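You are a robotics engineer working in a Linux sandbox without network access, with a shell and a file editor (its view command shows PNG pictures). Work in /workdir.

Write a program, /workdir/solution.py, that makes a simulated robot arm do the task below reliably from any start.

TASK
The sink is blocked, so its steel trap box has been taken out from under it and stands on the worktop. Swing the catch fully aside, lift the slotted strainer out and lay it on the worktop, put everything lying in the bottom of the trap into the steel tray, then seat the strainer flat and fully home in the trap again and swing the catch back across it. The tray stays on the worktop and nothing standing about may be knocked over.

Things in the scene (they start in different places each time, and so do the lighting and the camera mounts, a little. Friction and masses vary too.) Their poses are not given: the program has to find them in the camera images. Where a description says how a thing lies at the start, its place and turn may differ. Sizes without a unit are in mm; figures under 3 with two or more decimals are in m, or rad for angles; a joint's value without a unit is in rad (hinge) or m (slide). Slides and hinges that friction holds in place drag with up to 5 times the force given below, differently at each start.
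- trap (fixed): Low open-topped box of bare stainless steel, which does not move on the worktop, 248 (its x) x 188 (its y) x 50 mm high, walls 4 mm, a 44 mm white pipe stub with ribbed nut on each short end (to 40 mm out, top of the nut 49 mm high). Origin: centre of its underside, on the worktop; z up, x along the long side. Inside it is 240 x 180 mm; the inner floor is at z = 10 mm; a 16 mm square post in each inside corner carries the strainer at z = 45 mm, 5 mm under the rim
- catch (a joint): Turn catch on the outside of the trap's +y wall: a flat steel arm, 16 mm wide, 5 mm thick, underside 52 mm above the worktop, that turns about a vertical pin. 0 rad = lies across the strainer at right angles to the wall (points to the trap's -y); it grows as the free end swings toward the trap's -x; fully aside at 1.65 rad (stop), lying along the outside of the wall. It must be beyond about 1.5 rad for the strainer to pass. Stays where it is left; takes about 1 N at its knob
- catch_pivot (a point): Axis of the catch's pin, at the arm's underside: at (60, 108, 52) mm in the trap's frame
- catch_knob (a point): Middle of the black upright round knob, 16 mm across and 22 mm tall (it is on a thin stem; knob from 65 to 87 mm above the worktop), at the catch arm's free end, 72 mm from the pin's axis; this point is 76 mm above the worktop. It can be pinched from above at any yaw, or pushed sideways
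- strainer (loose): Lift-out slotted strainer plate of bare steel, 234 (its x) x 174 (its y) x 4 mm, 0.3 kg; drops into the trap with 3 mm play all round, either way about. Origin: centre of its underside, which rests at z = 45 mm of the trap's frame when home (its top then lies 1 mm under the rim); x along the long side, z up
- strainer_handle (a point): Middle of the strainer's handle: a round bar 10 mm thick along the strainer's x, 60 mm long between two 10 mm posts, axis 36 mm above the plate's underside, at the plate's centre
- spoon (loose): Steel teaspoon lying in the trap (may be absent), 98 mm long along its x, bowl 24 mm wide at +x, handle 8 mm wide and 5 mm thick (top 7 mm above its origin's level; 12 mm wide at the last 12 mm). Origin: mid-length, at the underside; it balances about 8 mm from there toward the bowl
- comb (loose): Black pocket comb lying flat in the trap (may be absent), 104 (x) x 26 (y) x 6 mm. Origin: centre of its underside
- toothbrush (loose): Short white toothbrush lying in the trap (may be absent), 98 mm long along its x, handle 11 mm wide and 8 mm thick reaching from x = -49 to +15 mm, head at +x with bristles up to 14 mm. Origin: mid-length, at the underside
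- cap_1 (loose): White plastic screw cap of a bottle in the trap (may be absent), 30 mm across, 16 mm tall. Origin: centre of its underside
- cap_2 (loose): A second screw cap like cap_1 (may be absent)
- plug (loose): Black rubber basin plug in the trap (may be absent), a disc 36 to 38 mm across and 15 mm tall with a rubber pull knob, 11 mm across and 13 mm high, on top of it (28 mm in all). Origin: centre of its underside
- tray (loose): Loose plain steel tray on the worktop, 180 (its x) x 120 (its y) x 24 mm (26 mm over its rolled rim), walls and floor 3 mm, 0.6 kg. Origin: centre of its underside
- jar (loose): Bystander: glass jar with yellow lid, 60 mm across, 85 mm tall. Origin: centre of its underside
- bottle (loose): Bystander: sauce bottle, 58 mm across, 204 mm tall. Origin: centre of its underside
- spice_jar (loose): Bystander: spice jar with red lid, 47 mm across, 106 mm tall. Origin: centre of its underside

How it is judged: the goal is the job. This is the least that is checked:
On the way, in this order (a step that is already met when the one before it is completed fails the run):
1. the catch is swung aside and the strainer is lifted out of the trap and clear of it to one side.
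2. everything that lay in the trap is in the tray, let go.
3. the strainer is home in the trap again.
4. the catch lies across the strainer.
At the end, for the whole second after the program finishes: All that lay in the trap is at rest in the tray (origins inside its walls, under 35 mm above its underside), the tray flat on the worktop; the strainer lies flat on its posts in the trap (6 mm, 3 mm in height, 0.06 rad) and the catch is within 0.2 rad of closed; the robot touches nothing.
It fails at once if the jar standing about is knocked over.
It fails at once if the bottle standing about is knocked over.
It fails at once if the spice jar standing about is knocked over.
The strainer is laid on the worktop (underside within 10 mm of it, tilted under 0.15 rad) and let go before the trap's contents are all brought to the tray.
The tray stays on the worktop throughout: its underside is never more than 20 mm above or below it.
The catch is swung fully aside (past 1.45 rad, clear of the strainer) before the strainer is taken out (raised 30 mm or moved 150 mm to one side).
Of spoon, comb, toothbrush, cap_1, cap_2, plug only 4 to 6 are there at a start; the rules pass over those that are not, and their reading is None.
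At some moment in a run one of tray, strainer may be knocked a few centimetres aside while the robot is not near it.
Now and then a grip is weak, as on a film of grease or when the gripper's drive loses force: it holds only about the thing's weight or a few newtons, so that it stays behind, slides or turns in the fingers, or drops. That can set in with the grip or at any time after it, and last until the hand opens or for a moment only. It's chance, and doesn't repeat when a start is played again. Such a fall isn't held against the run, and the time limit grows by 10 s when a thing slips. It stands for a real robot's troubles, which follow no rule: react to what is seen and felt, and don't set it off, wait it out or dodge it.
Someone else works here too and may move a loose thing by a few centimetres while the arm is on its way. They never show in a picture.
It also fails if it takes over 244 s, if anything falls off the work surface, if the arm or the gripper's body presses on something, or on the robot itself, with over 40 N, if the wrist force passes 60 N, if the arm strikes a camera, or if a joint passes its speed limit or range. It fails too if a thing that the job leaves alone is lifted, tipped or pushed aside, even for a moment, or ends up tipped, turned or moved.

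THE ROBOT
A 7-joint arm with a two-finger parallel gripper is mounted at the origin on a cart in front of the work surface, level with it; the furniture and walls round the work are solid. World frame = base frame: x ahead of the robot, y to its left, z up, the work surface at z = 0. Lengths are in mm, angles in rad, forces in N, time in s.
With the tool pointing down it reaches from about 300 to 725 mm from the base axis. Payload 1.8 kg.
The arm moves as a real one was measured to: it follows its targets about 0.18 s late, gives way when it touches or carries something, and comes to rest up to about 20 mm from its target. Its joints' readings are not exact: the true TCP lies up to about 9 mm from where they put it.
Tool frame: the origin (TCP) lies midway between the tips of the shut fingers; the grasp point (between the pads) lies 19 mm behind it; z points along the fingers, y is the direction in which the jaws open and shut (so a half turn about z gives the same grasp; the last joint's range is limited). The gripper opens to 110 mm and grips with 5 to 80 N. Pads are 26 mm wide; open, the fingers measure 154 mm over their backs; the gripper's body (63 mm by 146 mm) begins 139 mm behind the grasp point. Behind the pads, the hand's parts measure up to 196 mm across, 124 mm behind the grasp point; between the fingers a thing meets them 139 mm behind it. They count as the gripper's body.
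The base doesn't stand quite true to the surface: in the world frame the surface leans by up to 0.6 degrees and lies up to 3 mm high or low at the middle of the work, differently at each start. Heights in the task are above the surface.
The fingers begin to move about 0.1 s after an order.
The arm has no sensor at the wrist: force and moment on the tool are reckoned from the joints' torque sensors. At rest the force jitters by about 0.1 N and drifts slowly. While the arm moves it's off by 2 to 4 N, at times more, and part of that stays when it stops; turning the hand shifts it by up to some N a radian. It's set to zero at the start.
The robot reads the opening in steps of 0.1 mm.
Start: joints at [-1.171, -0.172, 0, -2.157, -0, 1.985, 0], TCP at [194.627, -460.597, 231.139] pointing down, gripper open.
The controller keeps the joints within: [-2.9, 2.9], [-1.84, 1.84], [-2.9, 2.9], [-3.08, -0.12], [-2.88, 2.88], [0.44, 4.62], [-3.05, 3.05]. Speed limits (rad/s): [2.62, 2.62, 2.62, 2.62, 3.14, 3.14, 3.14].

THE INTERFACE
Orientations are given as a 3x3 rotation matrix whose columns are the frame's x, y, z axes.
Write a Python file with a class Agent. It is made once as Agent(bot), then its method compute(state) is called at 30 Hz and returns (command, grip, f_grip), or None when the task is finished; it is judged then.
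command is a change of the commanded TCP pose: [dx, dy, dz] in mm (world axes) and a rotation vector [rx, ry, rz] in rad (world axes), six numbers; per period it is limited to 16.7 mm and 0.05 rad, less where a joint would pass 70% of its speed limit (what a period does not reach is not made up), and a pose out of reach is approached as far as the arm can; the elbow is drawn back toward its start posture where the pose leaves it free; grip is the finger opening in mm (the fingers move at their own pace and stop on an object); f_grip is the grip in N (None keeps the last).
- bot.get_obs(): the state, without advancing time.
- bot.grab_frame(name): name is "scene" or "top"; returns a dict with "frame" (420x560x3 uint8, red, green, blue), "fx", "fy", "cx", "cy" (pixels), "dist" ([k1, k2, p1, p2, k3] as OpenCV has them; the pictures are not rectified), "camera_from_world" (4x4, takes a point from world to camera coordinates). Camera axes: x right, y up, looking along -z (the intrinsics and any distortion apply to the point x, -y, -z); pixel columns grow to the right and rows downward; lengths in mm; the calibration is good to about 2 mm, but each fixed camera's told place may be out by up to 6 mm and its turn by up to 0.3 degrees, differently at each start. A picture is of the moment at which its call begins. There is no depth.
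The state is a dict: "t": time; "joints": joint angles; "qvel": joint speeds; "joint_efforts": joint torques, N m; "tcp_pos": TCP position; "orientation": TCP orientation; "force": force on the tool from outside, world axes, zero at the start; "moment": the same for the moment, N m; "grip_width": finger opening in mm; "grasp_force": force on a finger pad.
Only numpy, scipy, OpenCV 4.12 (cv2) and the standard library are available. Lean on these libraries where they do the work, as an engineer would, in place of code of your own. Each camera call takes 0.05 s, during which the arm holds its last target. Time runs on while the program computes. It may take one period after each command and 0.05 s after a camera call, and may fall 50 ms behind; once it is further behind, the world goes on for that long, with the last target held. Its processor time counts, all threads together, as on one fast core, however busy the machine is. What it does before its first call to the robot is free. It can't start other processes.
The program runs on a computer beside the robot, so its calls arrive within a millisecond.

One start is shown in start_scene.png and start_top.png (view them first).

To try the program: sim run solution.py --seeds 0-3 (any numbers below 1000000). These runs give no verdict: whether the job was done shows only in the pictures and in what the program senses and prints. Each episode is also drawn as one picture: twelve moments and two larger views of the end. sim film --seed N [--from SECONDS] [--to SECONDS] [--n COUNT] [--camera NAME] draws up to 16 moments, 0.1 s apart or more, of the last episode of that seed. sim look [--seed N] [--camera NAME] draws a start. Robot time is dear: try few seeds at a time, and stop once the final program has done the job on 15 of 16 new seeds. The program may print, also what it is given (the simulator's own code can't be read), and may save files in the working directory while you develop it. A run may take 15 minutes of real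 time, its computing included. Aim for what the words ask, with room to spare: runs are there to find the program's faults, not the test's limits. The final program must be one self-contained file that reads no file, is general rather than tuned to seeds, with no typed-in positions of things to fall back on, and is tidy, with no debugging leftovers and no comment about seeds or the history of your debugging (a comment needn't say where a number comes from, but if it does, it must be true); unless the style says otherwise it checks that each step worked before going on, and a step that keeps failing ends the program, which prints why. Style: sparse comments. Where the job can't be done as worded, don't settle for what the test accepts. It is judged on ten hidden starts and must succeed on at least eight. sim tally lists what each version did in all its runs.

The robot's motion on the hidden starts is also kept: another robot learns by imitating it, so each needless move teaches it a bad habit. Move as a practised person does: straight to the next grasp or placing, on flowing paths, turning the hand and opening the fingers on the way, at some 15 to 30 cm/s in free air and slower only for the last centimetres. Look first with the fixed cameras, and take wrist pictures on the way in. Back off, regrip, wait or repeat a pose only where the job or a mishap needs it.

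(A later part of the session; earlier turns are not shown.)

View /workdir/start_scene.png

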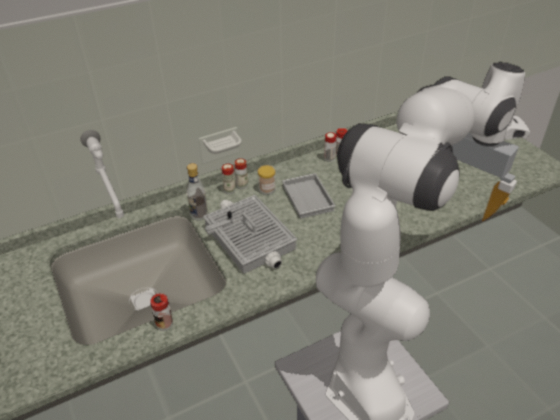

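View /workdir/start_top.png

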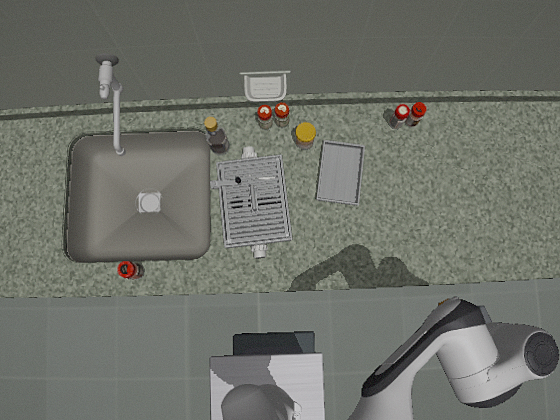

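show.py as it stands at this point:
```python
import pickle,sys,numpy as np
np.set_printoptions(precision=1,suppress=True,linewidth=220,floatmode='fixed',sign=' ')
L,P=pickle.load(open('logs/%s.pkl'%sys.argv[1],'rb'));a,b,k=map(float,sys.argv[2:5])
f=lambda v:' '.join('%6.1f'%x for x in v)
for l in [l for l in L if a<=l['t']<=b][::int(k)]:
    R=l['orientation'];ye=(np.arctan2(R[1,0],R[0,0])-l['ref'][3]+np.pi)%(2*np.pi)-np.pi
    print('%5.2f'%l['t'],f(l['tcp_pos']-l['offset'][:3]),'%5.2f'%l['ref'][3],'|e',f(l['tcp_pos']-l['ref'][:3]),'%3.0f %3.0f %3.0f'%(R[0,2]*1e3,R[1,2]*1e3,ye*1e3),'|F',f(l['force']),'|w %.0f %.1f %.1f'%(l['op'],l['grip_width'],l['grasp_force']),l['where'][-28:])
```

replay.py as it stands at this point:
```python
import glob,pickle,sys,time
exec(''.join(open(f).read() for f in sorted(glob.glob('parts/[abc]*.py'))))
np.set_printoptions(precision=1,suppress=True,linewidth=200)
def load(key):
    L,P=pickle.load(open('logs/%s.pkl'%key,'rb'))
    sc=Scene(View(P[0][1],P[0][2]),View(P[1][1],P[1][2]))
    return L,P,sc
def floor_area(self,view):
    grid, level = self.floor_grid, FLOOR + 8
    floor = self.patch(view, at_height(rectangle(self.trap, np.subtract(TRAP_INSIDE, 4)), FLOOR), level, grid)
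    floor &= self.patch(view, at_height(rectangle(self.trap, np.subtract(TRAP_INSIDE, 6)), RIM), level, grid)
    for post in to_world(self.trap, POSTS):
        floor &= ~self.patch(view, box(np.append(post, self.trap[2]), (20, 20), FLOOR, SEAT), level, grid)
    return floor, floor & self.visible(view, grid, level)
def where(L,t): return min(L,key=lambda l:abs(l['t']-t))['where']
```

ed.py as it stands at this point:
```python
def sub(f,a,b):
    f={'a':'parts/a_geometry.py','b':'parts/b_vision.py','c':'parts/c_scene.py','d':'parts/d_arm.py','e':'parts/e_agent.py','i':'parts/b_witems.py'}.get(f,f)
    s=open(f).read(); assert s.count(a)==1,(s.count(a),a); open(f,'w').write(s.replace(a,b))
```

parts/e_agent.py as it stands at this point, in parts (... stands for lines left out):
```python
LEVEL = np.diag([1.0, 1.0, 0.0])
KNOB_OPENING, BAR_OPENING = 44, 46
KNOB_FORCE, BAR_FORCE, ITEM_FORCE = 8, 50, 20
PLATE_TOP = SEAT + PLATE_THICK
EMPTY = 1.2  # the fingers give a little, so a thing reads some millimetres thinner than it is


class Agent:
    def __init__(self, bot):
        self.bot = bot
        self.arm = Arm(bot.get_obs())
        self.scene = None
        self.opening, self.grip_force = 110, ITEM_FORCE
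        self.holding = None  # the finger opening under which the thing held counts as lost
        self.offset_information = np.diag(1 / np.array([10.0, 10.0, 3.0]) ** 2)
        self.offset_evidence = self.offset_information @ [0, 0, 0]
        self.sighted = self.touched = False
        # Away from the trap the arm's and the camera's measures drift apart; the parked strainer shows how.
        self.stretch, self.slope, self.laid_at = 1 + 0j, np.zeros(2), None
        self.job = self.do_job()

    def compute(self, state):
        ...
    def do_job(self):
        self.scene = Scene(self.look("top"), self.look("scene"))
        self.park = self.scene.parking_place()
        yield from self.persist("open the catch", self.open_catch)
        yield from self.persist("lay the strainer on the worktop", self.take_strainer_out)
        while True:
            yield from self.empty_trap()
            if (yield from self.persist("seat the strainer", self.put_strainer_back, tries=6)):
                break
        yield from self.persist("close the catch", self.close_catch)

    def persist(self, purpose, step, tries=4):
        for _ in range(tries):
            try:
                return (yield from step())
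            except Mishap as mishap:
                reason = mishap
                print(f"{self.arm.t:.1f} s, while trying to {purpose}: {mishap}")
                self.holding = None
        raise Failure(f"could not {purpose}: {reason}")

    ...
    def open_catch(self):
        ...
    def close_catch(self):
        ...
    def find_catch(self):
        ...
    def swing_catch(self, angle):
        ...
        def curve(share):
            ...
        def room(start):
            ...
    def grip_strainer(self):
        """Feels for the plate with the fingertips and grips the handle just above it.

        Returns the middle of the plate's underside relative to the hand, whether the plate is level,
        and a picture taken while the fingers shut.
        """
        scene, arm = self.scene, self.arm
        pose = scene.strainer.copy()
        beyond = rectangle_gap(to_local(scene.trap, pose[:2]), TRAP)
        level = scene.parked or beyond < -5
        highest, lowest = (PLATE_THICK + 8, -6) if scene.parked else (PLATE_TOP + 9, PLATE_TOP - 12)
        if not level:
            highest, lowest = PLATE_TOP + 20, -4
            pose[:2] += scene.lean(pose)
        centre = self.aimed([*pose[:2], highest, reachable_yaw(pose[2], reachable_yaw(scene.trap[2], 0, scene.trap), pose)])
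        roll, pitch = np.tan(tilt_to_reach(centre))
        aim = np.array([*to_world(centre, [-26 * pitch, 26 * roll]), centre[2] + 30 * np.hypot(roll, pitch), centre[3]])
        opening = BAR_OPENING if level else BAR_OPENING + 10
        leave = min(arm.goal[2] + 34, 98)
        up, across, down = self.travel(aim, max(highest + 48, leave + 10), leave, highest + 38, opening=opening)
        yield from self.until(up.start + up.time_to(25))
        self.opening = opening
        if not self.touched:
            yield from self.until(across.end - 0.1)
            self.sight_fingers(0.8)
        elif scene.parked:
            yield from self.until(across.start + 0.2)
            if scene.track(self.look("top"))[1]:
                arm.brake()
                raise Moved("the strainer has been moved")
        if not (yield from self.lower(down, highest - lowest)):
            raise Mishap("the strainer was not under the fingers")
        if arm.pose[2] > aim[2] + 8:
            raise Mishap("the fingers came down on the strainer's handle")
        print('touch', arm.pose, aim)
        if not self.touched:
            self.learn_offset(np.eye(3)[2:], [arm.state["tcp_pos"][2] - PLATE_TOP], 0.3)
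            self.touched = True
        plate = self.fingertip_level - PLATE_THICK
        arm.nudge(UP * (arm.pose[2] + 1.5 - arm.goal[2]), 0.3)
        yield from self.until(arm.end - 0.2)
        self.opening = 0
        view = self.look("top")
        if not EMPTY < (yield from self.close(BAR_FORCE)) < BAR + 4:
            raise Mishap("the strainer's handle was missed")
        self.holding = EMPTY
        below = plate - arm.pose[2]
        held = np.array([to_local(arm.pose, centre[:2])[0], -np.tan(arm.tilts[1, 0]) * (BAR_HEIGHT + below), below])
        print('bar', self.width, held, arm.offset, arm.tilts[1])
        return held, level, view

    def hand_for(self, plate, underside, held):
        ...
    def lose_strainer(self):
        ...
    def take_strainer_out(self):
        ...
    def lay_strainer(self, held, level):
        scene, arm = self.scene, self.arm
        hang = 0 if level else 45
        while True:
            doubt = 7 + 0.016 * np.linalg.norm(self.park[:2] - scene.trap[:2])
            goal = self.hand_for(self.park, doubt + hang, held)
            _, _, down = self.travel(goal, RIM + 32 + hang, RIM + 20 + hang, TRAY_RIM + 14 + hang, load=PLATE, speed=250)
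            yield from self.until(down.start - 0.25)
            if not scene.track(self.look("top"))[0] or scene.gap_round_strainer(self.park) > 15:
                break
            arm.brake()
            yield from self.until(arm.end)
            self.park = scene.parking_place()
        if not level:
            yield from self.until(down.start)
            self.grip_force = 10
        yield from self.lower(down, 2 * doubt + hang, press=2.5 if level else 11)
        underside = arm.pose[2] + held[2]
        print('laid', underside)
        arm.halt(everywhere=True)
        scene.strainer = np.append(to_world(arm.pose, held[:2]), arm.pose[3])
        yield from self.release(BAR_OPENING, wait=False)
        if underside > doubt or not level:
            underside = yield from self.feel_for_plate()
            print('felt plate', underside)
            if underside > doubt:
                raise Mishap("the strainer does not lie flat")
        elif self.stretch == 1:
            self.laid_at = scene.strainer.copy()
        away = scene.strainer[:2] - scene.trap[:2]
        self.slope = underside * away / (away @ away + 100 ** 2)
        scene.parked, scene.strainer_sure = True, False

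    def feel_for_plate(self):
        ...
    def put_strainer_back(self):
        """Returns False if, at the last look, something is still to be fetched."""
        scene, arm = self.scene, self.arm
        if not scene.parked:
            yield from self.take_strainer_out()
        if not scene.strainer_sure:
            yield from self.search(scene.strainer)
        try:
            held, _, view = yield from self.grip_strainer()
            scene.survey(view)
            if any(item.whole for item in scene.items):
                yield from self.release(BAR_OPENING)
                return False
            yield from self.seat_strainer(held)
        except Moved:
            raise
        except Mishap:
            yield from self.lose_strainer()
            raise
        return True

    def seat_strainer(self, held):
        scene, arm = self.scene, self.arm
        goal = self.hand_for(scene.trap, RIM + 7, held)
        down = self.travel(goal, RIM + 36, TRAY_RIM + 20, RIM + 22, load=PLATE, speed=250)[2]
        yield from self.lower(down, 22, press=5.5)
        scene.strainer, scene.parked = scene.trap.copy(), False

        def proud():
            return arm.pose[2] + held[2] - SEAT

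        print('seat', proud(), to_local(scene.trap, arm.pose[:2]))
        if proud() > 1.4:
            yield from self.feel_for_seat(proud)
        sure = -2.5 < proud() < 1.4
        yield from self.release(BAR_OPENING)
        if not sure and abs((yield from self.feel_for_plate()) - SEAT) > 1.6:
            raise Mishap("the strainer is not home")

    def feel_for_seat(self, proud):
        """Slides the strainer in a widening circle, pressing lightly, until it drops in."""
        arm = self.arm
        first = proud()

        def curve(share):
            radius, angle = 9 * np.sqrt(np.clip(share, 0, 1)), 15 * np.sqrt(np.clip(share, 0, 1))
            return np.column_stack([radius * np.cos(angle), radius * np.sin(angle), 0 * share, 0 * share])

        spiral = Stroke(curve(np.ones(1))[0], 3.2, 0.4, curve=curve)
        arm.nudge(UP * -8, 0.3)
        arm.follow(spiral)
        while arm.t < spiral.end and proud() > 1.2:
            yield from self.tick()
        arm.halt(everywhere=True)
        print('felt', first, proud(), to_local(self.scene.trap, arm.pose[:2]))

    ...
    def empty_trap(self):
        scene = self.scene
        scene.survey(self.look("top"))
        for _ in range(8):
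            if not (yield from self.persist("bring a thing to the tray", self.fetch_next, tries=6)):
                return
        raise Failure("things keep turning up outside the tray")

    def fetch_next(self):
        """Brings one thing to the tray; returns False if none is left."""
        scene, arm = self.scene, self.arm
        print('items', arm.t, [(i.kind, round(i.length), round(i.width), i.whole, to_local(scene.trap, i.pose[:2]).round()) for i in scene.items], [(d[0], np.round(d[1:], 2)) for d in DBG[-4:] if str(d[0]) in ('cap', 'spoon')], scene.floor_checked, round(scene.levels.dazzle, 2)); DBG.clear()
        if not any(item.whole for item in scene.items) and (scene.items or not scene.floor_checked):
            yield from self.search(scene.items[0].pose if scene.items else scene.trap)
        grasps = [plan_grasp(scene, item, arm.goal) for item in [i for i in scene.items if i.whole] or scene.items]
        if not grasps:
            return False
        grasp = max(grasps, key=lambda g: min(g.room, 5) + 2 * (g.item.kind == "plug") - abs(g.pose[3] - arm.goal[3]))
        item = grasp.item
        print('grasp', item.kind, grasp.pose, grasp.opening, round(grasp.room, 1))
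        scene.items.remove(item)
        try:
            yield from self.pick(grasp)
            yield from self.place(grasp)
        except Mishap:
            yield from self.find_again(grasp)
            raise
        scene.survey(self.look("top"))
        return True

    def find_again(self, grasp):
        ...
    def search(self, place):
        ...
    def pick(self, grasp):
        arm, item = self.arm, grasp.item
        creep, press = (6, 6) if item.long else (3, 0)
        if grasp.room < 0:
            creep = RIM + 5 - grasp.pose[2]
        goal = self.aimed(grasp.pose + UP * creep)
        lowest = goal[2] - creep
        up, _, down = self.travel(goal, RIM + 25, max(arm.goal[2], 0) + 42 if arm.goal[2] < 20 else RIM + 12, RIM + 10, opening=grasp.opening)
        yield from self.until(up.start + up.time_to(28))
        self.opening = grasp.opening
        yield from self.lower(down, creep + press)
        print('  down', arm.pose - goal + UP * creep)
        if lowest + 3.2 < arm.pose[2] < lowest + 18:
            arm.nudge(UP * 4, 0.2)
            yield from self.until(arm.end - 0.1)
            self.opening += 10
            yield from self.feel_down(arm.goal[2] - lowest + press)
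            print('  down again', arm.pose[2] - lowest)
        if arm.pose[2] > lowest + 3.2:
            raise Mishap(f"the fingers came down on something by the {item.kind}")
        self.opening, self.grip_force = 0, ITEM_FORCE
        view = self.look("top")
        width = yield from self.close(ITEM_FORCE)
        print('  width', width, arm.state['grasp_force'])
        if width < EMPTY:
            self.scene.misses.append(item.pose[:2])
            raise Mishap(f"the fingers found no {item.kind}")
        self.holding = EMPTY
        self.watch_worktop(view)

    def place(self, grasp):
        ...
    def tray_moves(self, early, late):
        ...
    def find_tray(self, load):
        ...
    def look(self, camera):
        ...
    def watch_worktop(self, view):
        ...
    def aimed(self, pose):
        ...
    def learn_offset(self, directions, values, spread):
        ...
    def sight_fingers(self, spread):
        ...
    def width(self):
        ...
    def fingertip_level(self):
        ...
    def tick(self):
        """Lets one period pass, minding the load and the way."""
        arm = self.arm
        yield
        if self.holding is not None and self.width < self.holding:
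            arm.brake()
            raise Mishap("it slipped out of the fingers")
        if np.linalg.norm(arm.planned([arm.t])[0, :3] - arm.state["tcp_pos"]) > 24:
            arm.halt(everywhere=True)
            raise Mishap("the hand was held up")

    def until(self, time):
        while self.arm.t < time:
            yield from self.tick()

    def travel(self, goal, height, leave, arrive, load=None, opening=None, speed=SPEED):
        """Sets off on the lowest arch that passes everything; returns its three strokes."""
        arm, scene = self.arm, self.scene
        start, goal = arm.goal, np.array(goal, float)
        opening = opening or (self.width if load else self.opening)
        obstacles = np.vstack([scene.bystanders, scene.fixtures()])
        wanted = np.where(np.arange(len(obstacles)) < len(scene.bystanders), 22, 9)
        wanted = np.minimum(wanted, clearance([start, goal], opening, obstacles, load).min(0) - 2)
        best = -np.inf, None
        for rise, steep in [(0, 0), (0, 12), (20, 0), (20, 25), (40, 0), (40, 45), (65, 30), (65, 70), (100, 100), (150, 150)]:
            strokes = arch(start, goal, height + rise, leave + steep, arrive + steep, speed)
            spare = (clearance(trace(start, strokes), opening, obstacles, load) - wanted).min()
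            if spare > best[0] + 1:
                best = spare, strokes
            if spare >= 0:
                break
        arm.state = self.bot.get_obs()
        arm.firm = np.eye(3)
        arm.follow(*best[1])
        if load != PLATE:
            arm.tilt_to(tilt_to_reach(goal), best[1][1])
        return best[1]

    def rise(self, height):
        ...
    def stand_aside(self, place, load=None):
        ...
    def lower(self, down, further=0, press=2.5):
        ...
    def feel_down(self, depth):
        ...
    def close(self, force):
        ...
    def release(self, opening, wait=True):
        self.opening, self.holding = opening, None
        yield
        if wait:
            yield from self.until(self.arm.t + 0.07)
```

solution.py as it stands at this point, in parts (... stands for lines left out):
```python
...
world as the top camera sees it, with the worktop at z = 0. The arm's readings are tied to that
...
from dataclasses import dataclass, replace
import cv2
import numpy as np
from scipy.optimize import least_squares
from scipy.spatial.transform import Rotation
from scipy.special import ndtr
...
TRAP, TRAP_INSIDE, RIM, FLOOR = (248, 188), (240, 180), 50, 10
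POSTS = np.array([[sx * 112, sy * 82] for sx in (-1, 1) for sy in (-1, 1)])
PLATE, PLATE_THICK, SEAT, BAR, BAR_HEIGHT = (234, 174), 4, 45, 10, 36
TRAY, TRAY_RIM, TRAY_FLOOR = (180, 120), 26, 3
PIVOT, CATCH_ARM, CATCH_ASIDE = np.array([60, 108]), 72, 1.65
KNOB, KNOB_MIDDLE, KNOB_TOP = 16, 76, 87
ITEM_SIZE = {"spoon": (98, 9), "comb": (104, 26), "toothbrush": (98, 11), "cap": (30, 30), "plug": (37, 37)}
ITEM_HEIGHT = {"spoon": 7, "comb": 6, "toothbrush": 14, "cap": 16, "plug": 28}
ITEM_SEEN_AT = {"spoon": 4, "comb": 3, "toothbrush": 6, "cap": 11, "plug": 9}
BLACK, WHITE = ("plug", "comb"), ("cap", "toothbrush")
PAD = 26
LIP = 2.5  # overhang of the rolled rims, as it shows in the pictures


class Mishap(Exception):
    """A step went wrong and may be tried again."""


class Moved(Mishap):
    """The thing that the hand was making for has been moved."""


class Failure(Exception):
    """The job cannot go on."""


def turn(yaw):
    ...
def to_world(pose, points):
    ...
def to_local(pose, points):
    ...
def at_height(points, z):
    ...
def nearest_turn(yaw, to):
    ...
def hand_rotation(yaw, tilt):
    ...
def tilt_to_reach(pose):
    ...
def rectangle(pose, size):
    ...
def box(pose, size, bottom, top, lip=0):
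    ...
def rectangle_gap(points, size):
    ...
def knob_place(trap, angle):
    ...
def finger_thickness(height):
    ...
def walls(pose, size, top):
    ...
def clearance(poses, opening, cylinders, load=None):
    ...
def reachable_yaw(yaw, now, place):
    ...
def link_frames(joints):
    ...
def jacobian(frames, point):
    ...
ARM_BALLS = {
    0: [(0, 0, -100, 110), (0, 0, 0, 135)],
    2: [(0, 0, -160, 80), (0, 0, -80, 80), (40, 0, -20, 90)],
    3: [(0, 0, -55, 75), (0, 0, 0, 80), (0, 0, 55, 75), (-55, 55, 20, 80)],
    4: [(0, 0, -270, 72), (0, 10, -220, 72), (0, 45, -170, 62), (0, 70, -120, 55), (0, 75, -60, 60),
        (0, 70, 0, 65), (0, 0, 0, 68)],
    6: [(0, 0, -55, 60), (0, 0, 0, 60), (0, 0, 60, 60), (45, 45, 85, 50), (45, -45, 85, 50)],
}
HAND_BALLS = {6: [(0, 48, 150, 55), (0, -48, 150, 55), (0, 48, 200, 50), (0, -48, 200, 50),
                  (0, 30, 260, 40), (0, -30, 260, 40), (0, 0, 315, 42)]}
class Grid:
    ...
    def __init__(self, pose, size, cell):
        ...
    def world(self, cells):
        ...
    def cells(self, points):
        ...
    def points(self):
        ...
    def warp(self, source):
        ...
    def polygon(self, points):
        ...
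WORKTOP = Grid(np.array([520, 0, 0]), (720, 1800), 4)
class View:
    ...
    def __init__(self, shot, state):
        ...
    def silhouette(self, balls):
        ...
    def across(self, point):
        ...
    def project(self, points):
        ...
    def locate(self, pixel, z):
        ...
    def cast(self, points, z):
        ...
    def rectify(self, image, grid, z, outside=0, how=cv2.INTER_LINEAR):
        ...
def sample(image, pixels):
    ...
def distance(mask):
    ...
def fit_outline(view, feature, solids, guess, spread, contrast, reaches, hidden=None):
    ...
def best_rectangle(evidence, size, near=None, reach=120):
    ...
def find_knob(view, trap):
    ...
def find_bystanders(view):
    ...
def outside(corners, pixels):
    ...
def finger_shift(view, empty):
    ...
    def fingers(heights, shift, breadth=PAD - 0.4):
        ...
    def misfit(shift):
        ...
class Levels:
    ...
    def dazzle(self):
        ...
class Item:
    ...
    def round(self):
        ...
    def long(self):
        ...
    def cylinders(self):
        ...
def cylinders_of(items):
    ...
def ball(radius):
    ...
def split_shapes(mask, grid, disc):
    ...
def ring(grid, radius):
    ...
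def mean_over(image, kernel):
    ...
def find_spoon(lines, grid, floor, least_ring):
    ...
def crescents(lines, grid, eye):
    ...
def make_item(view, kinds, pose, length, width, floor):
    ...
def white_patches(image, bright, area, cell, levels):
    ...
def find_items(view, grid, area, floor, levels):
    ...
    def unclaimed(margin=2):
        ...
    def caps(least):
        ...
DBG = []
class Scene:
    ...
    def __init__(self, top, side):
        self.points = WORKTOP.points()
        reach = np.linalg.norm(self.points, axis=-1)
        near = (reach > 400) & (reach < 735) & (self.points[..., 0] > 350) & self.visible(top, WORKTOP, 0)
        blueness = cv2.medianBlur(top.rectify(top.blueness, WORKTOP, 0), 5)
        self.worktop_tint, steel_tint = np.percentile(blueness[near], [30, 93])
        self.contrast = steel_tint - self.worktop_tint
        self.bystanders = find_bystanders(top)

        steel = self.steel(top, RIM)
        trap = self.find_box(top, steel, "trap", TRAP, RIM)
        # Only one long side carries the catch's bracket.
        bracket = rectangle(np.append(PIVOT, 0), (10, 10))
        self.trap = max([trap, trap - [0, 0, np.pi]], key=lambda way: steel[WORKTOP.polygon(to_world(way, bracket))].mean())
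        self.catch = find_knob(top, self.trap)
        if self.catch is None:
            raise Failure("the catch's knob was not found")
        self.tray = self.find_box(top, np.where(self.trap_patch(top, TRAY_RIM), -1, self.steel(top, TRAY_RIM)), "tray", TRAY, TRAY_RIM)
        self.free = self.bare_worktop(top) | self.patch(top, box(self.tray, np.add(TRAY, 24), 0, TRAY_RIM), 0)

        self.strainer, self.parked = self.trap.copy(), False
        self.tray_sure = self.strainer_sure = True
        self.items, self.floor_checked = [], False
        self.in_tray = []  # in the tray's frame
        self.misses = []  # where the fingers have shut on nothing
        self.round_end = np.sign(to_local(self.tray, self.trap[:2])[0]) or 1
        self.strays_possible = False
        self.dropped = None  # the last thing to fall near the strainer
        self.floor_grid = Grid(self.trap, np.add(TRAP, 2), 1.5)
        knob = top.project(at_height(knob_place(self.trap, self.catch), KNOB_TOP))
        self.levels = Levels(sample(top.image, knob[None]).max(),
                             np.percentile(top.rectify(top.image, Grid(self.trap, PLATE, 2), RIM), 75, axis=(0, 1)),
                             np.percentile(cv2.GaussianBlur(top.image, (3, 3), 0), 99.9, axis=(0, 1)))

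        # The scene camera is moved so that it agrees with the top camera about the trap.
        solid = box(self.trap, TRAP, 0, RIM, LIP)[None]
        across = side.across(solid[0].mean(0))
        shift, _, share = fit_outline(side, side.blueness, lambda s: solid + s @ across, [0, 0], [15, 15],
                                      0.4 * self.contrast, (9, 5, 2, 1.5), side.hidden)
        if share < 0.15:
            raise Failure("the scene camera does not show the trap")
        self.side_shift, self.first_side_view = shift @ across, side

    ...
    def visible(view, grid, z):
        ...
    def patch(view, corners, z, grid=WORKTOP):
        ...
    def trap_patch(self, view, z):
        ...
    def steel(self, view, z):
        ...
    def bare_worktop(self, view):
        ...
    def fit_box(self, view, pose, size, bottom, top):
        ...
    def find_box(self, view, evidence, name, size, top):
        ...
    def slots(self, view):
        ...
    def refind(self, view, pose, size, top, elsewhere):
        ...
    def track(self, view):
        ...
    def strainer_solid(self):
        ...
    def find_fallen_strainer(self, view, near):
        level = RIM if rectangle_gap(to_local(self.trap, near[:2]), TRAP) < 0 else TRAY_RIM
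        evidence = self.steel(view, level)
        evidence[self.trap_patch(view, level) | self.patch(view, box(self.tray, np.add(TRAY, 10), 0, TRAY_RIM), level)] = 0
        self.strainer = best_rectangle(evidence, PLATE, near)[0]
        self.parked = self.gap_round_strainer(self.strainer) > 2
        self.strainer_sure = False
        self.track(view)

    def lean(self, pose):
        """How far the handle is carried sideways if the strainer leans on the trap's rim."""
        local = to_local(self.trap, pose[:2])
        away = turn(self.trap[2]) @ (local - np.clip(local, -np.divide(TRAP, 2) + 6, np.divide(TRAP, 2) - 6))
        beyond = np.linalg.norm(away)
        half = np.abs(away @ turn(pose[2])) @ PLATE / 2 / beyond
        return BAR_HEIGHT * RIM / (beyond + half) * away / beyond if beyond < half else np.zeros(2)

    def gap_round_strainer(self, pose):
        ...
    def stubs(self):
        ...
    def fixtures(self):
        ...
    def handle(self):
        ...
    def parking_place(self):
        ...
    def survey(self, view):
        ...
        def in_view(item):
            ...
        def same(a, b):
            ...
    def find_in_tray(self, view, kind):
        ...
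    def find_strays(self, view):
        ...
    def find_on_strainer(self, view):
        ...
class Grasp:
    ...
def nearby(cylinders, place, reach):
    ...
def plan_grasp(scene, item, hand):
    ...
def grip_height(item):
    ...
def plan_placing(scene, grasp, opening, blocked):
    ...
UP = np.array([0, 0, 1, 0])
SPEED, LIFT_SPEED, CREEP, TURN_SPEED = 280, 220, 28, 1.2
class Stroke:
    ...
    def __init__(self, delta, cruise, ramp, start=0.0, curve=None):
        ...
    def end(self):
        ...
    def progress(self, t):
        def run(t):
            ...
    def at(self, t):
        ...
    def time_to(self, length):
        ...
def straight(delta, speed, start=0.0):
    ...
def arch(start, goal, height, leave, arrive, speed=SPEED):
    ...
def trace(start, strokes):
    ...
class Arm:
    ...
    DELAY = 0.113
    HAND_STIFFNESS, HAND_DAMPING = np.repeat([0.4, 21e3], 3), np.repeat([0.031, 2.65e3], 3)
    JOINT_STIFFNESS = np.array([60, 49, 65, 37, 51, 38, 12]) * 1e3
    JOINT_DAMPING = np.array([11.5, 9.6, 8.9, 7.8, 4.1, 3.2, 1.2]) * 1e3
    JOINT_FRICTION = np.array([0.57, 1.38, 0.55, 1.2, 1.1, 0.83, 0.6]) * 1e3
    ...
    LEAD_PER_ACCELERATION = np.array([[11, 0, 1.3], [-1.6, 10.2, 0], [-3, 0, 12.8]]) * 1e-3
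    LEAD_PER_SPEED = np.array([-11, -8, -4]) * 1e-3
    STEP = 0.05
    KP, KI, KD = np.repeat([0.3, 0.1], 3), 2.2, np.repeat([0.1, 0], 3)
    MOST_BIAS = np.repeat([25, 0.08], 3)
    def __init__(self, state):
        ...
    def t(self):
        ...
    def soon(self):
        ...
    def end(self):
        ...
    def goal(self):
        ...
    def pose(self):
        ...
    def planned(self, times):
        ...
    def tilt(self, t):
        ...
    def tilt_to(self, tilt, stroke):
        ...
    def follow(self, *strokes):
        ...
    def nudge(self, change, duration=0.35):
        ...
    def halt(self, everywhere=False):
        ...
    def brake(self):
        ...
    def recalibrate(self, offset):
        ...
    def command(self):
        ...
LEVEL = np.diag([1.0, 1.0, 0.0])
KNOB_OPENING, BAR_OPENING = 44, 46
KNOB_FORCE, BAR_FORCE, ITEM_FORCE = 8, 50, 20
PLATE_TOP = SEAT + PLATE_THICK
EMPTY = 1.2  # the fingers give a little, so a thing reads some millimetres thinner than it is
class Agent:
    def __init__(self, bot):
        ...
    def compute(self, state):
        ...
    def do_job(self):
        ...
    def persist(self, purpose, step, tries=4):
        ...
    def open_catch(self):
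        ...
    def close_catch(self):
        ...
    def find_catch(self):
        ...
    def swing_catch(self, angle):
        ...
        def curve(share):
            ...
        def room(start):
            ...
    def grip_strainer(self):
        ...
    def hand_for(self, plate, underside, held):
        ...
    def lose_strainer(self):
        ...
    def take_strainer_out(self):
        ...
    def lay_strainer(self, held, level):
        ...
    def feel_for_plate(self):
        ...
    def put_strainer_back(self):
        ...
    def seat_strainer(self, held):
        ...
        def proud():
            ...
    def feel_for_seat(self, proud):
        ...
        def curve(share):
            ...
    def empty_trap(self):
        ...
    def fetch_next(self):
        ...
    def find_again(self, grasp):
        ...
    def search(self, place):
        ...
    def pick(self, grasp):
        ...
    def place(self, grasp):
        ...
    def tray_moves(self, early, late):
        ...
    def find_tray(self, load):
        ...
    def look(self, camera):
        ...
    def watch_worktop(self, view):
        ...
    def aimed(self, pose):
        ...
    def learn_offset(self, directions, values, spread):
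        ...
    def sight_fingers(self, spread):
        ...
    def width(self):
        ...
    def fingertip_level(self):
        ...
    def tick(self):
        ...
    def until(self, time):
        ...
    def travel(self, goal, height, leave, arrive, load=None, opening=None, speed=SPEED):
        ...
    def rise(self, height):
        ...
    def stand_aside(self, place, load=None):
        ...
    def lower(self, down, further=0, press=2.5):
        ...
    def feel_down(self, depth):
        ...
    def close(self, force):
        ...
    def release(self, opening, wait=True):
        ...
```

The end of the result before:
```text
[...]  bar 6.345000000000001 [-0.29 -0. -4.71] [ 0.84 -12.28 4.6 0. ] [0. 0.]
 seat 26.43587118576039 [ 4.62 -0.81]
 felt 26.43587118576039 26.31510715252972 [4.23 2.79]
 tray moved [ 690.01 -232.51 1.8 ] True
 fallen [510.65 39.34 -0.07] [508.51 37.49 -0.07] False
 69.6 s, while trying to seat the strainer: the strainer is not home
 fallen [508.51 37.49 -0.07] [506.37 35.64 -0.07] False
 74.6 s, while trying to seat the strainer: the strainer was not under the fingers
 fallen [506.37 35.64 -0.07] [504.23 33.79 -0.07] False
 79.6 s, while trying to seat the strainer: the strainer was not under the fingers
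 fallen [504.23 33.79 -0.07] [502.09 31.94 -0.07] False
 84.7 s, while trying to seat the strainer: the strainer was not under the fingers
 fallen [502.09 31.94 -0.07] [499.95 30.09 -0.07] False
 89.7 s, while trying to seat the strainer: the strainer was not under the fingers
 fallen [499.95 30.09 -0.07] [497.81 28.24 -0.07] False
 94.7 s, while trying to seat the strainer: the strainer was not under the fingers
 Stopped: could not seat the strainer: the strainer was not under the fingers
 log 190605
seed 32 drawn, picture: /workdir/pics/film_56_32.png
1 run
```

```bash
cd /workdir; sim film --seed 32 --from 56 --to 69.5 --n 12 --camera scene; python show.py 190605 57.5 63.2 5
```

View /workdir/pics/film_56_32.png

```text
picture: /workdir/pics/part_2_32.png
57.51  440.3 -505.9    4.4 -0.87 |e   -1.4   -0.3   -2.0  -7  -3  -1 |F   -0.4   -0.5    4.5 |w 46 46.0 3.0 ack/grip_strainer/lower/tick
57.67  440.6 -506.1    4.5 -0.87 |e   -1.1   -0.5   -0.2  -6  -3  -1 |F   -0.0   -0.2    4.8 |w 46 46.0 2.1 ack/grip_strainer/until/tick
57.84  441.1 -506.4    5.4 -0.87 |e   -0.6   -0.9    0.7  -4  -4  -1 |F    0.5   -0.5    0.3 |w 46 46.0 0.2 ack/grip_strainer/until/tick
58.06  441.5 -506.1    5.4 -0.87 |e   -0.2   -0.6   -0.7  -3  -3  -1 |F    0.5   -0.6   -0.0 |w 0 46.0 0.2 ner_back/grip_strainer/close
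58.23  441.6 -506.1    5.4 -0.87 |e   -0.1   -0.5   -0.8  -1  -2  -2 |F    1.2   -1.7    0.3 |w 0 5.2 31.7 ner_back/grip_strainer/close
58.39  441.6 -506.0    5.4 -0.87 |e   -0.1   -0.5   -0.8  -1  -1  -2 |F    1.0   -1.5    0.5 |w 0 6.3 16.0 ner_back/grip_strainer/close
58.56  441.6 -506.0    5.4 -0.87 |e   -0.1   -0.4   -0.8  -1  -1  -2 |F    1.1   -1.4    0.6 |w 0 6.3 15.8 at_strainer/lower/until/tick
58.73  441.4 -505.1    9.1 -0.87 |e   -0.3    0.4   -1.3  -2   1  -1 |F   -0.6   -0.1   -5.3 |w 0 6.3 15.8 at_strainer/lower/until/tick
58.89  442.0 -503.0   33.4 -0.87 |e    0.2    1.8   -4.9  -4   7  -1 |F   -0.7   -1.7   -4.1 |w 0 6.2 15.7 at_strainer/lower/until/tick
59.06  445.0 -490.7   69.1 -0.85 |e    1.7    1.5   -3.7   6   7  -5 |F    1.1   -2.1   -1.8 |w 0 6.3 15.8 at_strainer/lower/until/tick
59.23  447.5 -458.9   85.9 -0.80 |e    0.0    1.1    0.0   9   3  -4 |F    0.5   -1.8   -0.7 |w 0 3.0 50.0 at_strainer/lower/until/tick
59.39  453.2 -417.0   87.3 -0.74 |e    0.5    1.9    1.3   1   5  -1 |F    0.8   -0.6   -2.1 |w 0 3.0 50.0 at_strainer/lower/until/tick
59.56  456.5 -379.9   86.1 -0.68 |e   -1.5   -2.3    0.1  -3  -2   1 |F   -0.2   -3.4   -3.9 |w 0 2.8 50.4 at_strainer/lower/until/tick
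59.73  461.7 -338.7   86.3 -0.62 |e   -1.5   -2.5    0.3  -2  -1   2 |F   -0.7   -2.3   -3.4 |w 0 2.8 50.3 at_strainer/lower/until/tick
59.89  467.2 -296.1   86.0 -0.56 |e   -1.2   -1.3    0.0  -1  -0   8 |F    1.1   -1.1   -3.9 |w 0 2.8 50.0 at_strainer/lower/until/tick
60.06  472.4 -253.5   85.6 -0.50 |e   -1.3    0.1   -0.4  -4   0  11 |F    0.5   -1.4   -3.4 |w 0 3.0 50.0 at_strainer/lower/until/tick
60.23  478.0 -211.6   85.3 -0.44 |e   -1.0    0.7   -0.7  -4  -2  11 |F    1.4   -1.1   -3.5 |w 0 3.0 50.0 at_strainer/lower/until/tick
60.39  484.4 -169.7   85.5 -0.38 |e    0.2    1.2   -0.5   0   0   8 |F    1.6   -0.6   -3.7 |w 0 3.0 50.0 at_strainer/lower/until/tick
60.56  489.8 -129.8   86.4 -0.32 |e    0.3   -0.3    0.4   2  -2   5 |F    0.8   -2.2   -1.5 |w 0 3.0 50.2 at_strainer/lower/until/tick
60.73  496.1  -91.0   89.0 -0.26 |e    1.4   -2.8    3.0   6  -5  -6 |F    1.8   -2.1   -0.0 |w 0 2.8 50.2 at_strainer/lower/until/tick
60.89  502.6  -47.7   89.4 -0.20 |e    2.6   -0.8    3.4   9  -4  -2 |F    2.4   -0.3   -0.0 |w 0 2.8 50.4 at_strainer/lower/until/tick
61.06  506.4   -8.6   89.7 -0.14 |e    1.2   -2.8    3.7  10  -3  -1 |F    2.2   -1.8    1.2 |w 0 3.0 50.1 at_strainer/lower/until/tick
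61.23  511.0   25.1   89.2 -0.09 |e    1.8   -1.1    4.1  13   1   1 |F    0.2    0.0    3.4 |w 0 3.0 50.1 at_strainer/lower/until/tick
61.39  515.2   38.2   76.1 -0.07 |e    4.4   -0.4    0.0  18   0  -0 |F   -3.9   -2.7   26.3 |w 0 3.0 50.0 _strainer/feel_for_seat/tick
61.56  515.9   38.2   77.2 -0.07 |e    5.0   -0.4    1.1  17  -1  -1 |F    2.2   -0.0    1.1 |w 0 3.0 50.0 _strainer/feel_for_seat/tick
61.73  515.3   38.3   76.7 -0.07 |e    4.2   -1.0    5.6  14  -2  -0 |F    1.5   -1.3    7.6 |w 0 3.0 50.0 _strainer/feel_for_seat/tick
61.89  515.3   38.2   76.7 -0.07 |e    6.3   -0.4    8.6  14  -2  -1 |F    2.8    0.9    6.9 |w 0 3.0 50.0 _strainer/feel_for_seat/tick
62.06  514.2   36.9   76.9 -0.07 |e    3.6    1.1    8.8  10  -1  -3 |F    2.7    0.1    3.9 |w 0 3.0 50.0 _strainer/feel_for_seat/tick
62.23  513.9   36.8   77.0 -0.07 |e    0.0    0.0    8.9  -1  -1  -3 |F    1.1   -0.5    5.3 |w 0 3.0 50.0 _strainer/feel_for_seat/tick
62.39  513.8   38.9   76.9 -0.07 |e   -0.7   -1.3    8.8  -4  -1   1 |F    1.2   -1.1    3.4 |w 0 3.0 50.0 _strainer/feel_for_seat/tick
62.56  513.6   40.0   76.8 -0.07 |e    1.2   -2.8    8.7  -3  -2   4 |F    3.4   -2.0    4.3 |w 0 3.0 50.0 _strainer/feel_for_seat/tick
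62.73  511.4   40.9   76.9 -0.07 |e    2.5   -2.2    8.7   1  -2   4 |F    4.1   -1.5    5.2 |w 0 3.0 50.0 _strainer/feel_for_seat/tick
62.89  507.4   41.2   76.8 -0.07 |e    1.3    0.1    8.7  -1   0  -1 |F    3.3    0.3    3.3 |w 0 3.0 50.0 _strainer/feel_for_seat/tick
63.06  506.7   39.7   76.8 -0.07 |e    1.5    1.9    8.6  -2   0  -0 |F    1.6    2.2    6.7 |w 0 3.0 50.0 _strainer/feel_for_seat/tick
```

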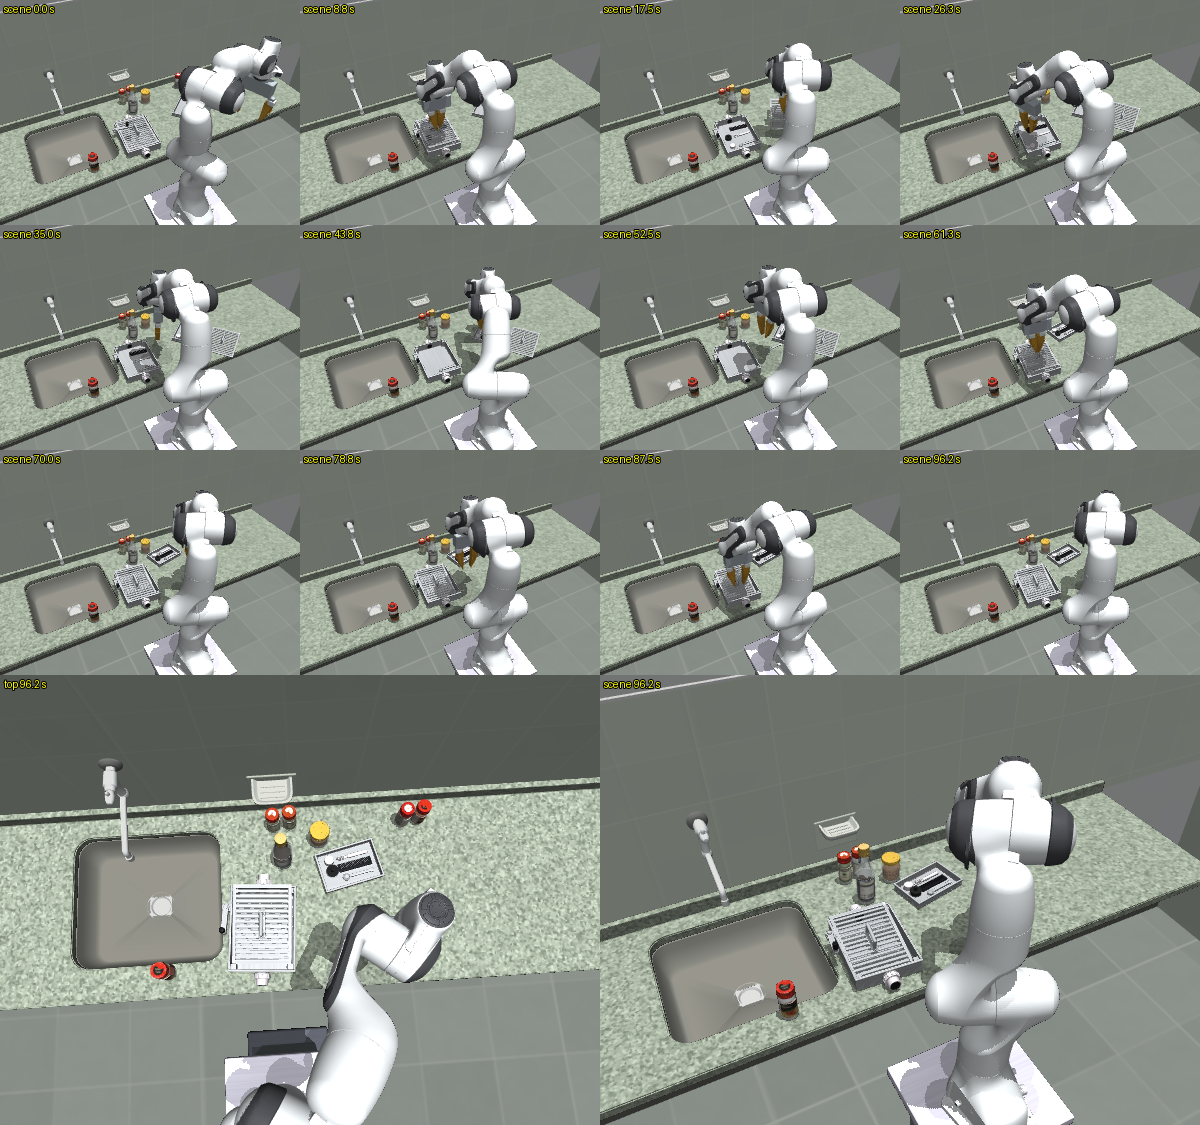

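View /workdir/pics/part_2_32.png

```bash
cd /workdir; python show.py 190605 65 68 6 | cut -c1-140; python - <<'E'
from replay import *
np.set_printoptions(precision=2)
L,P,sc=load('190605')
for l in L:
    if 57.9<l['t']<61.5 and int(l['t']*30)%4==0: print(round(l['t'],2),l['force'],l['moment'],round(l['grasp_force']))
E
```

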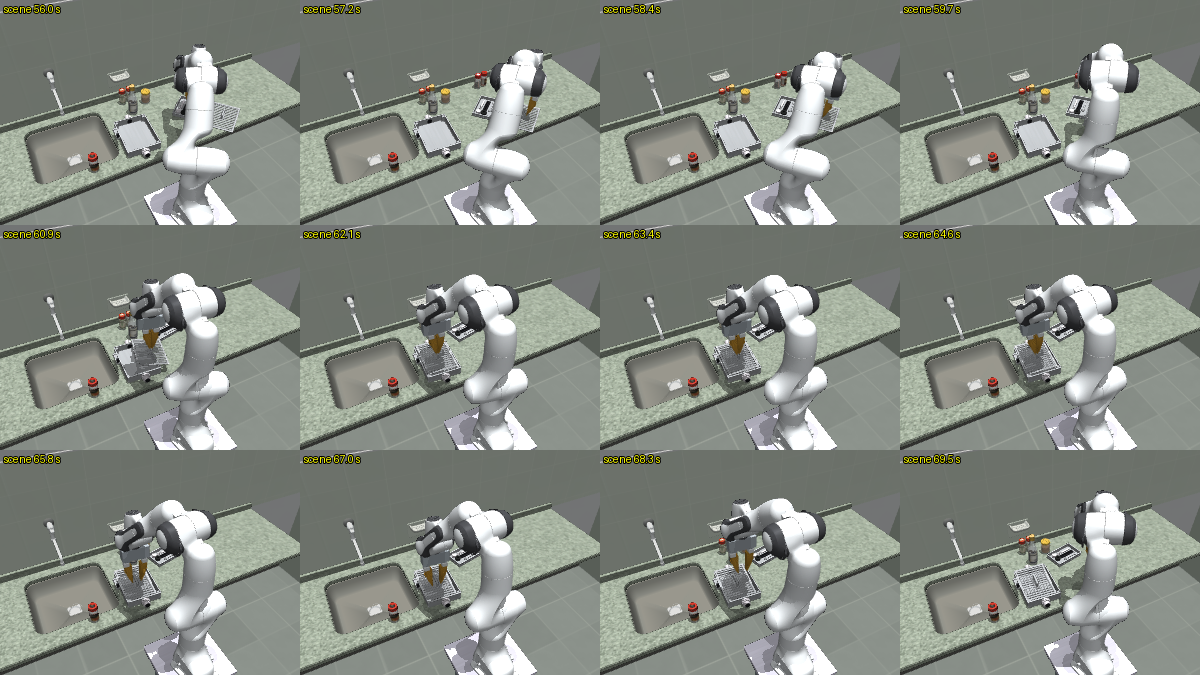

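```text
65.03  515.2   41.8   76.0 -0.07 |e   11.0   -2.8    7.9  15  -1   0 |F   10.6   -4.5    0.0 |w 0 3.0 50.0 _strainer/feel_for_seat/tick
65.22  515.0   41.8   76.0 -0.07 |e   -0.0    0.0    0.0  15  -1   1 |F   12.5   -5.4   -0.7 |w 46 3.0 50.0 _strainer/release/until/tick
65.42  501.7   44.8   75.0 -0.07 |e  -13.4    2.9   -1.1 -29  -2   4 |F    0.1   -0.1   -0.4 |w 46 41.7 0.0 e/feel_down/lower/until/tick
65.62  506.0   45.2   74.6 -0.07 |e   -9.1    3.4   -1.3 -31  -1   4 |F    2.0   -0.1    0.8 |w 46 46.0 0.0 r_plate/feel_down/lower/tick
65.83  505.7   44.4   70.2 -0.07 |e   -9.4    2.5   -1.8 -26  -1   2 |F    2.4    0.3    0.5 |w 46 46.0 0.0 r_plate/feel_down/lower/tick
66.03  509.4   43.8   64.2 -0.07 |e   -5.6    2.0   -2.1 -13   1   0 |F    1.7    0.0   -0.4 |w 46 46.0 0.0 r_plate/feel_down/lower/tick
66.22  512.0   43.5   59.2 -0.07 |e   -3.0    1.7   -1.5  -7   2  -1 |F    2.3    0.5    1.1 |w 46 46.0 0.0 r_plate/feel_down/lower/tick
66.42  514.0   43.3   53.6 -0.07 |e   -1.1    1.5   -1.5  -3   2  -2 |F    1.4    0.6    0.6 |w 46 46.0 0.0 r_plate/feel_down/lower/tick
66.62  514.4   43.2   48.1 -0.07 |e   -0.7    1.4   -1.4  -2   3  -2 |F    2.2    0.3    0.4 |w 46 46.0 0.0 r_plate/feel_down/lower/tick
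66.83  514.7   43.1   42.5 -0.07 |e   -0.4    1.3   -1.4  -1   3  -2 |F    1.9    1.1    0.7 |w 46 46.0 0.0 r_plate/feel_down/lower/tick
67.03  514.9   43.0   37.0 -0.07 |e   -0.1    1.2   -1.3  -1   3  -3 |F    2.4    0.4   -0.1 |w 46 46.0 0.0 r_plate/feel_down/lower/tick
67.22  515.5   43.0   32.6 -0.07 |e    0.4    1.2   -0.2   1   3  -3 |F    0.6   -0.4    3.1 |w 46 46.0 1.9 r_plate/feel_down/lower/tick
67.42  515.5   43.0   32.6 -0.07 |e    0.4    1.2    1.6   1   3  -3 |F    0.8   -0.3    3.5 |w 46 46.0 1.9 _strainer/release/until/tick
67.62  515.5   43.0   32.6 -0.07 |e    0.4    1.2    1.6   1   3  -3 |F    0.8   -0.2    3.2 |w 46 46.0 1.9 ainer/stand_aside/until/tick
67.83  513.9   42.4   41.9 -0.07 |e   -1.1    0.6   -0.1  -3   1  -3 |F    0.6    0.1   -2.3 |w 46 46.0 0.0 ainer/stand_aside/until/tick
58.02 [ 0.22 -0.17 -0.43] [0.06 0.09 0.06] 0
58.16 [ 0.53 -0.83 -0.22] [0.05 0.06 0.07] 0
58.29 [ 1.08 -1.88  0.1 ] [-0.03  0.15  0.13] 38
58.42 [ 0.98 -1.35  0.54] [-0.03  0.08  0.13] 16
58.56 [ 1.12 -1.44  0.6 ] [-0.09  0.11  0.15] 16
58.69 [ 0.39 -1.59 -5.29] [0.14 0.03 0.02] 16
58.83 [ 1.01 -1.49 -6.87] [0.24 0.08 0.07] 16
58.96 [ 0.59 -2.58 -2.77] [-0.24  0.03  0.03] 16
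59.09 [ 0.74 -2.81  0.03] [-0.47 -0.11  0.01] 16
59.23 [ 0.49 -1.8  -0.71] [-0.24  0.06  0.05] 50
59.36 [ 0.28 -1.66 -1.71] [-0.05 -0.02 -0.07] 50
59.49 [-0.22 -2.3  -3.08] [-0.73  0.48 -0.27] 51
59.62 [-2.01 -3.69 -2.97] [-0.78  0.59 -0.3 ] 50
59.76 [-0.58 -2.22 -3.64] [-0.51  0.39 -0.26] 50
59.89 [ 1.05 -1.05 -3.87] [-0.28  0.4   0.04] 50
60.02 [ 0.24 -2.09 -2.65] [-0.23  0.28 -0.03] 50
60.16 [ 0.38 -0.97 -2.59] [-0.19  0.23  0.  ] 50
60.29 [ 1.47 -1.81 -3.46] [-0.34  0.33  0.04] 50
60.42 [ 2.31 -0.47 -3.01] [ 0.14 -0.07  0.1 ] 50
60.56 [ 0.8  -2.23 -1.48] [-0.52 -0.09 -0.15] 50
60.69 [ 1.16 -2.87 -0.65] [-0.4  -0.27 -0.16] 51
60.83 [ 1.76 -1.48 -1.48] [-0.15 -0.2  -0.17] 50
60.96 [ 1.49 -1.37  0.15] [-0.36 -0.35 -0.06] 50
61.09 [ 2.02 -1.28  0.58] [-0.16 -0.28 -0.08] 50
61.23 [0.22 0.05 3.36] [ 0.   -0.35 -0.18] 50
61.36 [0.57 1.27 5.43] [-0.07 -0.23  0.14] 50
61.49 [-0.39 -0.16  9.27] [0.11 0.45 0.07] 50
```

```bash
cd /workdir; python - <<'E'
import pickle,glob,itertools,os
for f in sorted(glob.glob('logs/*.pkl'),key=os.path.getmtime)[-11:]:
    L,P=pickle.load(open(f,'rb')); out=[]
    for k,g in itertools.groupby(L,key=lambda l:l['op']==0 and any(w in l['where'] for w in('place','lay_str','seat_str'))):
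        g=list(g)
        if k:
            m=min(g,key=lambda l:l['grasp_force']); first=next((l['t']-g[0]['t'] for l in g if l['grasp_force']<.55*max(20,g[0]['grasp_force'])),None)
            out.append('%.0f/%.0f%s'%(m['grasp_force'],g[0]['grasp_force'],'' if first is None else '@%.2f'%first))
    print(f[5:11],*out)
E
python - <<'E'
import os; os.chdir('/workdir')
from ed import sub
sub('a','''class Mishap(Exception):
    """A step went wrong and may be tried again."""


class Moved(Mishap):
    """The thing that the hand was making for has been moved."""
''','''class Retry(Exception):
    """A step was broken off and is to be begun again."""


class Mishap(Retry):
    """A step went wrong, and things may no longer lie where they did."""
''')
sub('e','raise Moved(','raise Retry(')
sub('e','''        except Moved:
            raise
''','')
sub('e','''            except Mishap as mishap:
                reason = mishap
                print(f"{self.arm.t:.1f} s, while trying to {purpose}: {mishap}")
''','''            except Retry as trouble:
                reason = trouble
                print(f"{self.arm.t:.1f} s, while trying to {purpose}: {trouble}")
''')
sub('e','def persist(self, purpose, step, tries=4):','def persist(self, purpose, step, tries=6):')
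sub('e',', tries=6)):\n                break',')):\n                break')
sub('e','self.fetch_next, tries=6','self.fetch_next, tries=8')
sub('e','''counts as lost
''','''counts as lost
        self.taken_at = None  # the hand's pose and opening when it took the thing, until it has moved off
''')
sub('e','''        if np.linalg.norm(arm.planned([arm.t])[0, :3] - arm.state["tcp_pos"]) > 24:''','''        if self.taken_at and np.linalg.norm(arm.pose[:2] - self.taken_at[0][:2]) > 10:
            self.taken_at = None
        if self.taken_at and arm.state["grasp_force"] < 0.55 * self.grip_force:
            yield from self.put_back(*self.taken_at)
            raise Retry("the grip was weak")
        if np.linalg.norm(arm.planned([arm.t])[0, :3] - arm.state["tcp_pos"]) > 24:''')
sub('e','''    def until(self, time):''','''    def put_back(self, pose, opening):
        arm = self.arm
        self.holding = self.taken_at = None
        arm.brake()
        down = straight(pose - arm.goal, 120)
        arm.follow(down)
        yield from self.lower(down)
        yield from self.release(opening)
        yield from self.until(arm.t + 0.15)

    def until(self, time):''')
sub('e','''        self.opening, self.holding = opening, None
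        yield
''','''        self.opening, self.holding, self.taken_at = opening, None, None
        yield
''')
sub('e','''        self.holding = EMPTY
        below''','''        self.holding, self.taken_at = EMPTY, (arm.pose, opening)
        below''')
sub('e','''        self.holding = EMPTY
        self.watch''','''        self.holding, self.taken_at = EMPTY, (arm.pose, grasp.opening)
        self.watch''')
sub('e','''        scene.items.remove(item)
        try:
            yield from self.pick(grasp)
            yield from self.place(grasp)
        except Mishap:
            yield from self.find_again(grasp)
            raise
''','''        try:
            yield from self.pick(grasp)
            yield from self.place(grasp)
        except Mishap:
            scene.items.remove(item)
            yield from self.find_again(grasp)
            raise
        scene.items.remove(item)
''')
sub('e','''        opening = opening or (self.width if load else self.opening)
''','''        opening = opening or (self.width if load else self.opening)
        if np.abs(goal - start)[[0, 1, 3]] @ [1, 1, 60] < 12:
            height = leave = arrive = min(start[2], goal[2])
''')
# strainer
sub('e','''        beyond = rectangle_gap(to_local(scene.trap, pose[:2]), TRAP)
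        level = scene.parked or beyond < -5
        highest, lowest = (PLATE_THICK + 8, -6) if scene.parked else (PLATE_TOP + 9, PLATE_TOP - 12)
        if not level:
            highest, lowest = PLATE_TOP + 20, -4
            pose[:2] += scene.lean(pose)
''','''        level = scene.parked or not scene.fallen
        highest, lowest = (PLATE_THICK + 8, -8) if scene.parked else (PLATE_TOP + 9, PLATE_TOP - 12)
        if not level:
            highest, lowest = PLATE_TOP + 20, -4
            pose[:2] += scene.lean(pose)
''')
sub('c','self.strainer, self.parked = self.trap.copy(), False','self.strainer, self.parked, self.fallen = self.trap.copy(), False, False')
sub('c','''        self.strainer = best_rectangle(evidence, PLATE, near)[0]
''','''        self.strainer, self.fallen = best_rectangle(evidence, PLATE, near, 200)[0], True
        if np.linalg.norm(self.strainer[:2] - self.trap[:2]) < 9:
            self.strainer = self.trap.copy()
''')
sub('c','''        beyond = np.linalg.norm(away)
''','''        beyond = np.linalg.norm(away) + 1e-6
''')
sub('e','self.travel(goal, RIM + 32 + hang, RIM + 20 + hang, TRAY_RIM + 14 + hang,','self.travel(goal, CARRY + hang, RIM + 25 + hang, TRAY_RIM + 25 + hang,')
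sub('e','self.travel(goal, RIM + 36, TRAY_RIM + 20, RIM + 22,','self.travel(goal, CARRY, TRAY_RIM + 25, RIM + 30,')
sub('e','PLATE_TOP = SEAT + PLATE_THICK\n','PLATE_TOP = SEAT + PLATE_THICK\nCARRY = RIM + 55  # high enough for a strainer that slides down the pads to pass\n')
sub('e','''        if proud() > 1.4:
            yield from self.feel_for_seat(proud)
''','''        if proud() > 9:
            yield from self.lay_strainer(held, level=False)
            raise Retry("the strainer had shifted in the fingers")
        if proud() > 1.4:
            yield from self.feel_for_seat(proud)
''')
sub('e','''        first = proud()
''','''        first, bias = proud(), arm.bias
''')
sub('e','''        arm.follow(spiral)
''','''        arm.follow(spiral)
        arm.firm = 0.4 * LEVEL
''')
sub('e','''        arm.halt(everywhere=True)
        print('felt',''','''        arm.halt(everywhere=True)
        arm.bias = bias
        print('felt',''')
E
grep -n "stayed" -B6 -A8 parts/e_agent.py | head -50
```

```text
190789 50/50 20/20 20/20 20/20 20/20 50/50
198313 50/50 20/20 0/20@0.13 0/20@0.13 20/20 20/20 20/20 20/20 20/21 50/50
195273 50/50 20/20 20/20 20/20 20/20 20/20 50/50
189697 50/50 20/20 20/20 20/20 20/20 50/50
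192665 50/50 20/20 20/20 20/20 20/20 50/50
195658 50/50 20/20 0/20@0.13 20/20 20/20 20/20 20/20 20/20 50/50
194932 50/50 0/20@1.28 20/20 0/20@1.60
188634 50/50 0/20@1.28 20/20 0/20@1.58 20/20 0/19@0.92 20/20 20/21 20/20 50/50
192418 39/50 0/20@1.28 20/20 0/20@1.63 20/20 0/20@0.13 20/20 20/20 50/50
190071 0/50@0.53 0/50@1.10 10/50@2.18 20/20 20/20 0/20@0.10 20/20 20/20 1/20@0.72 50/50
190605 0/50@1.67 10/50@1.78 20/20 20/20 20/20 20/20 0/20@1.52 11/20 16/16
191-        return np.array([*(plate[:2] - turn(yaw) @ held[:2]), underside - held[2], yaw])
192-
193-    def lose_strainer(self):
194-        """Lets go after a mishap and finds out how the strainer lies."""
195-        scene, arm = self.scene, self.arm
196-        near = scene.strainer if self.holding is None else arm.pose[[0, 1, 3]]
197:        stayed = self.holding is not None and np.linalg.norm(near[:2] - scene.strainer[:2]) < 6
198-        yield from self.release(BAR_OPENING)
199:        if not stayed:
200-            yield from self.stand_aside(near)
201-            view = self.look("top")
202-            scene.find_fallen_strainer(view, near)
203-            print('fallen', near, scene.strainer, scene.parked)
204-
205-    def take_strainer_out(self):
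206-        scene, arm = self.scene, self.arm
207-        if scene.parked:
```

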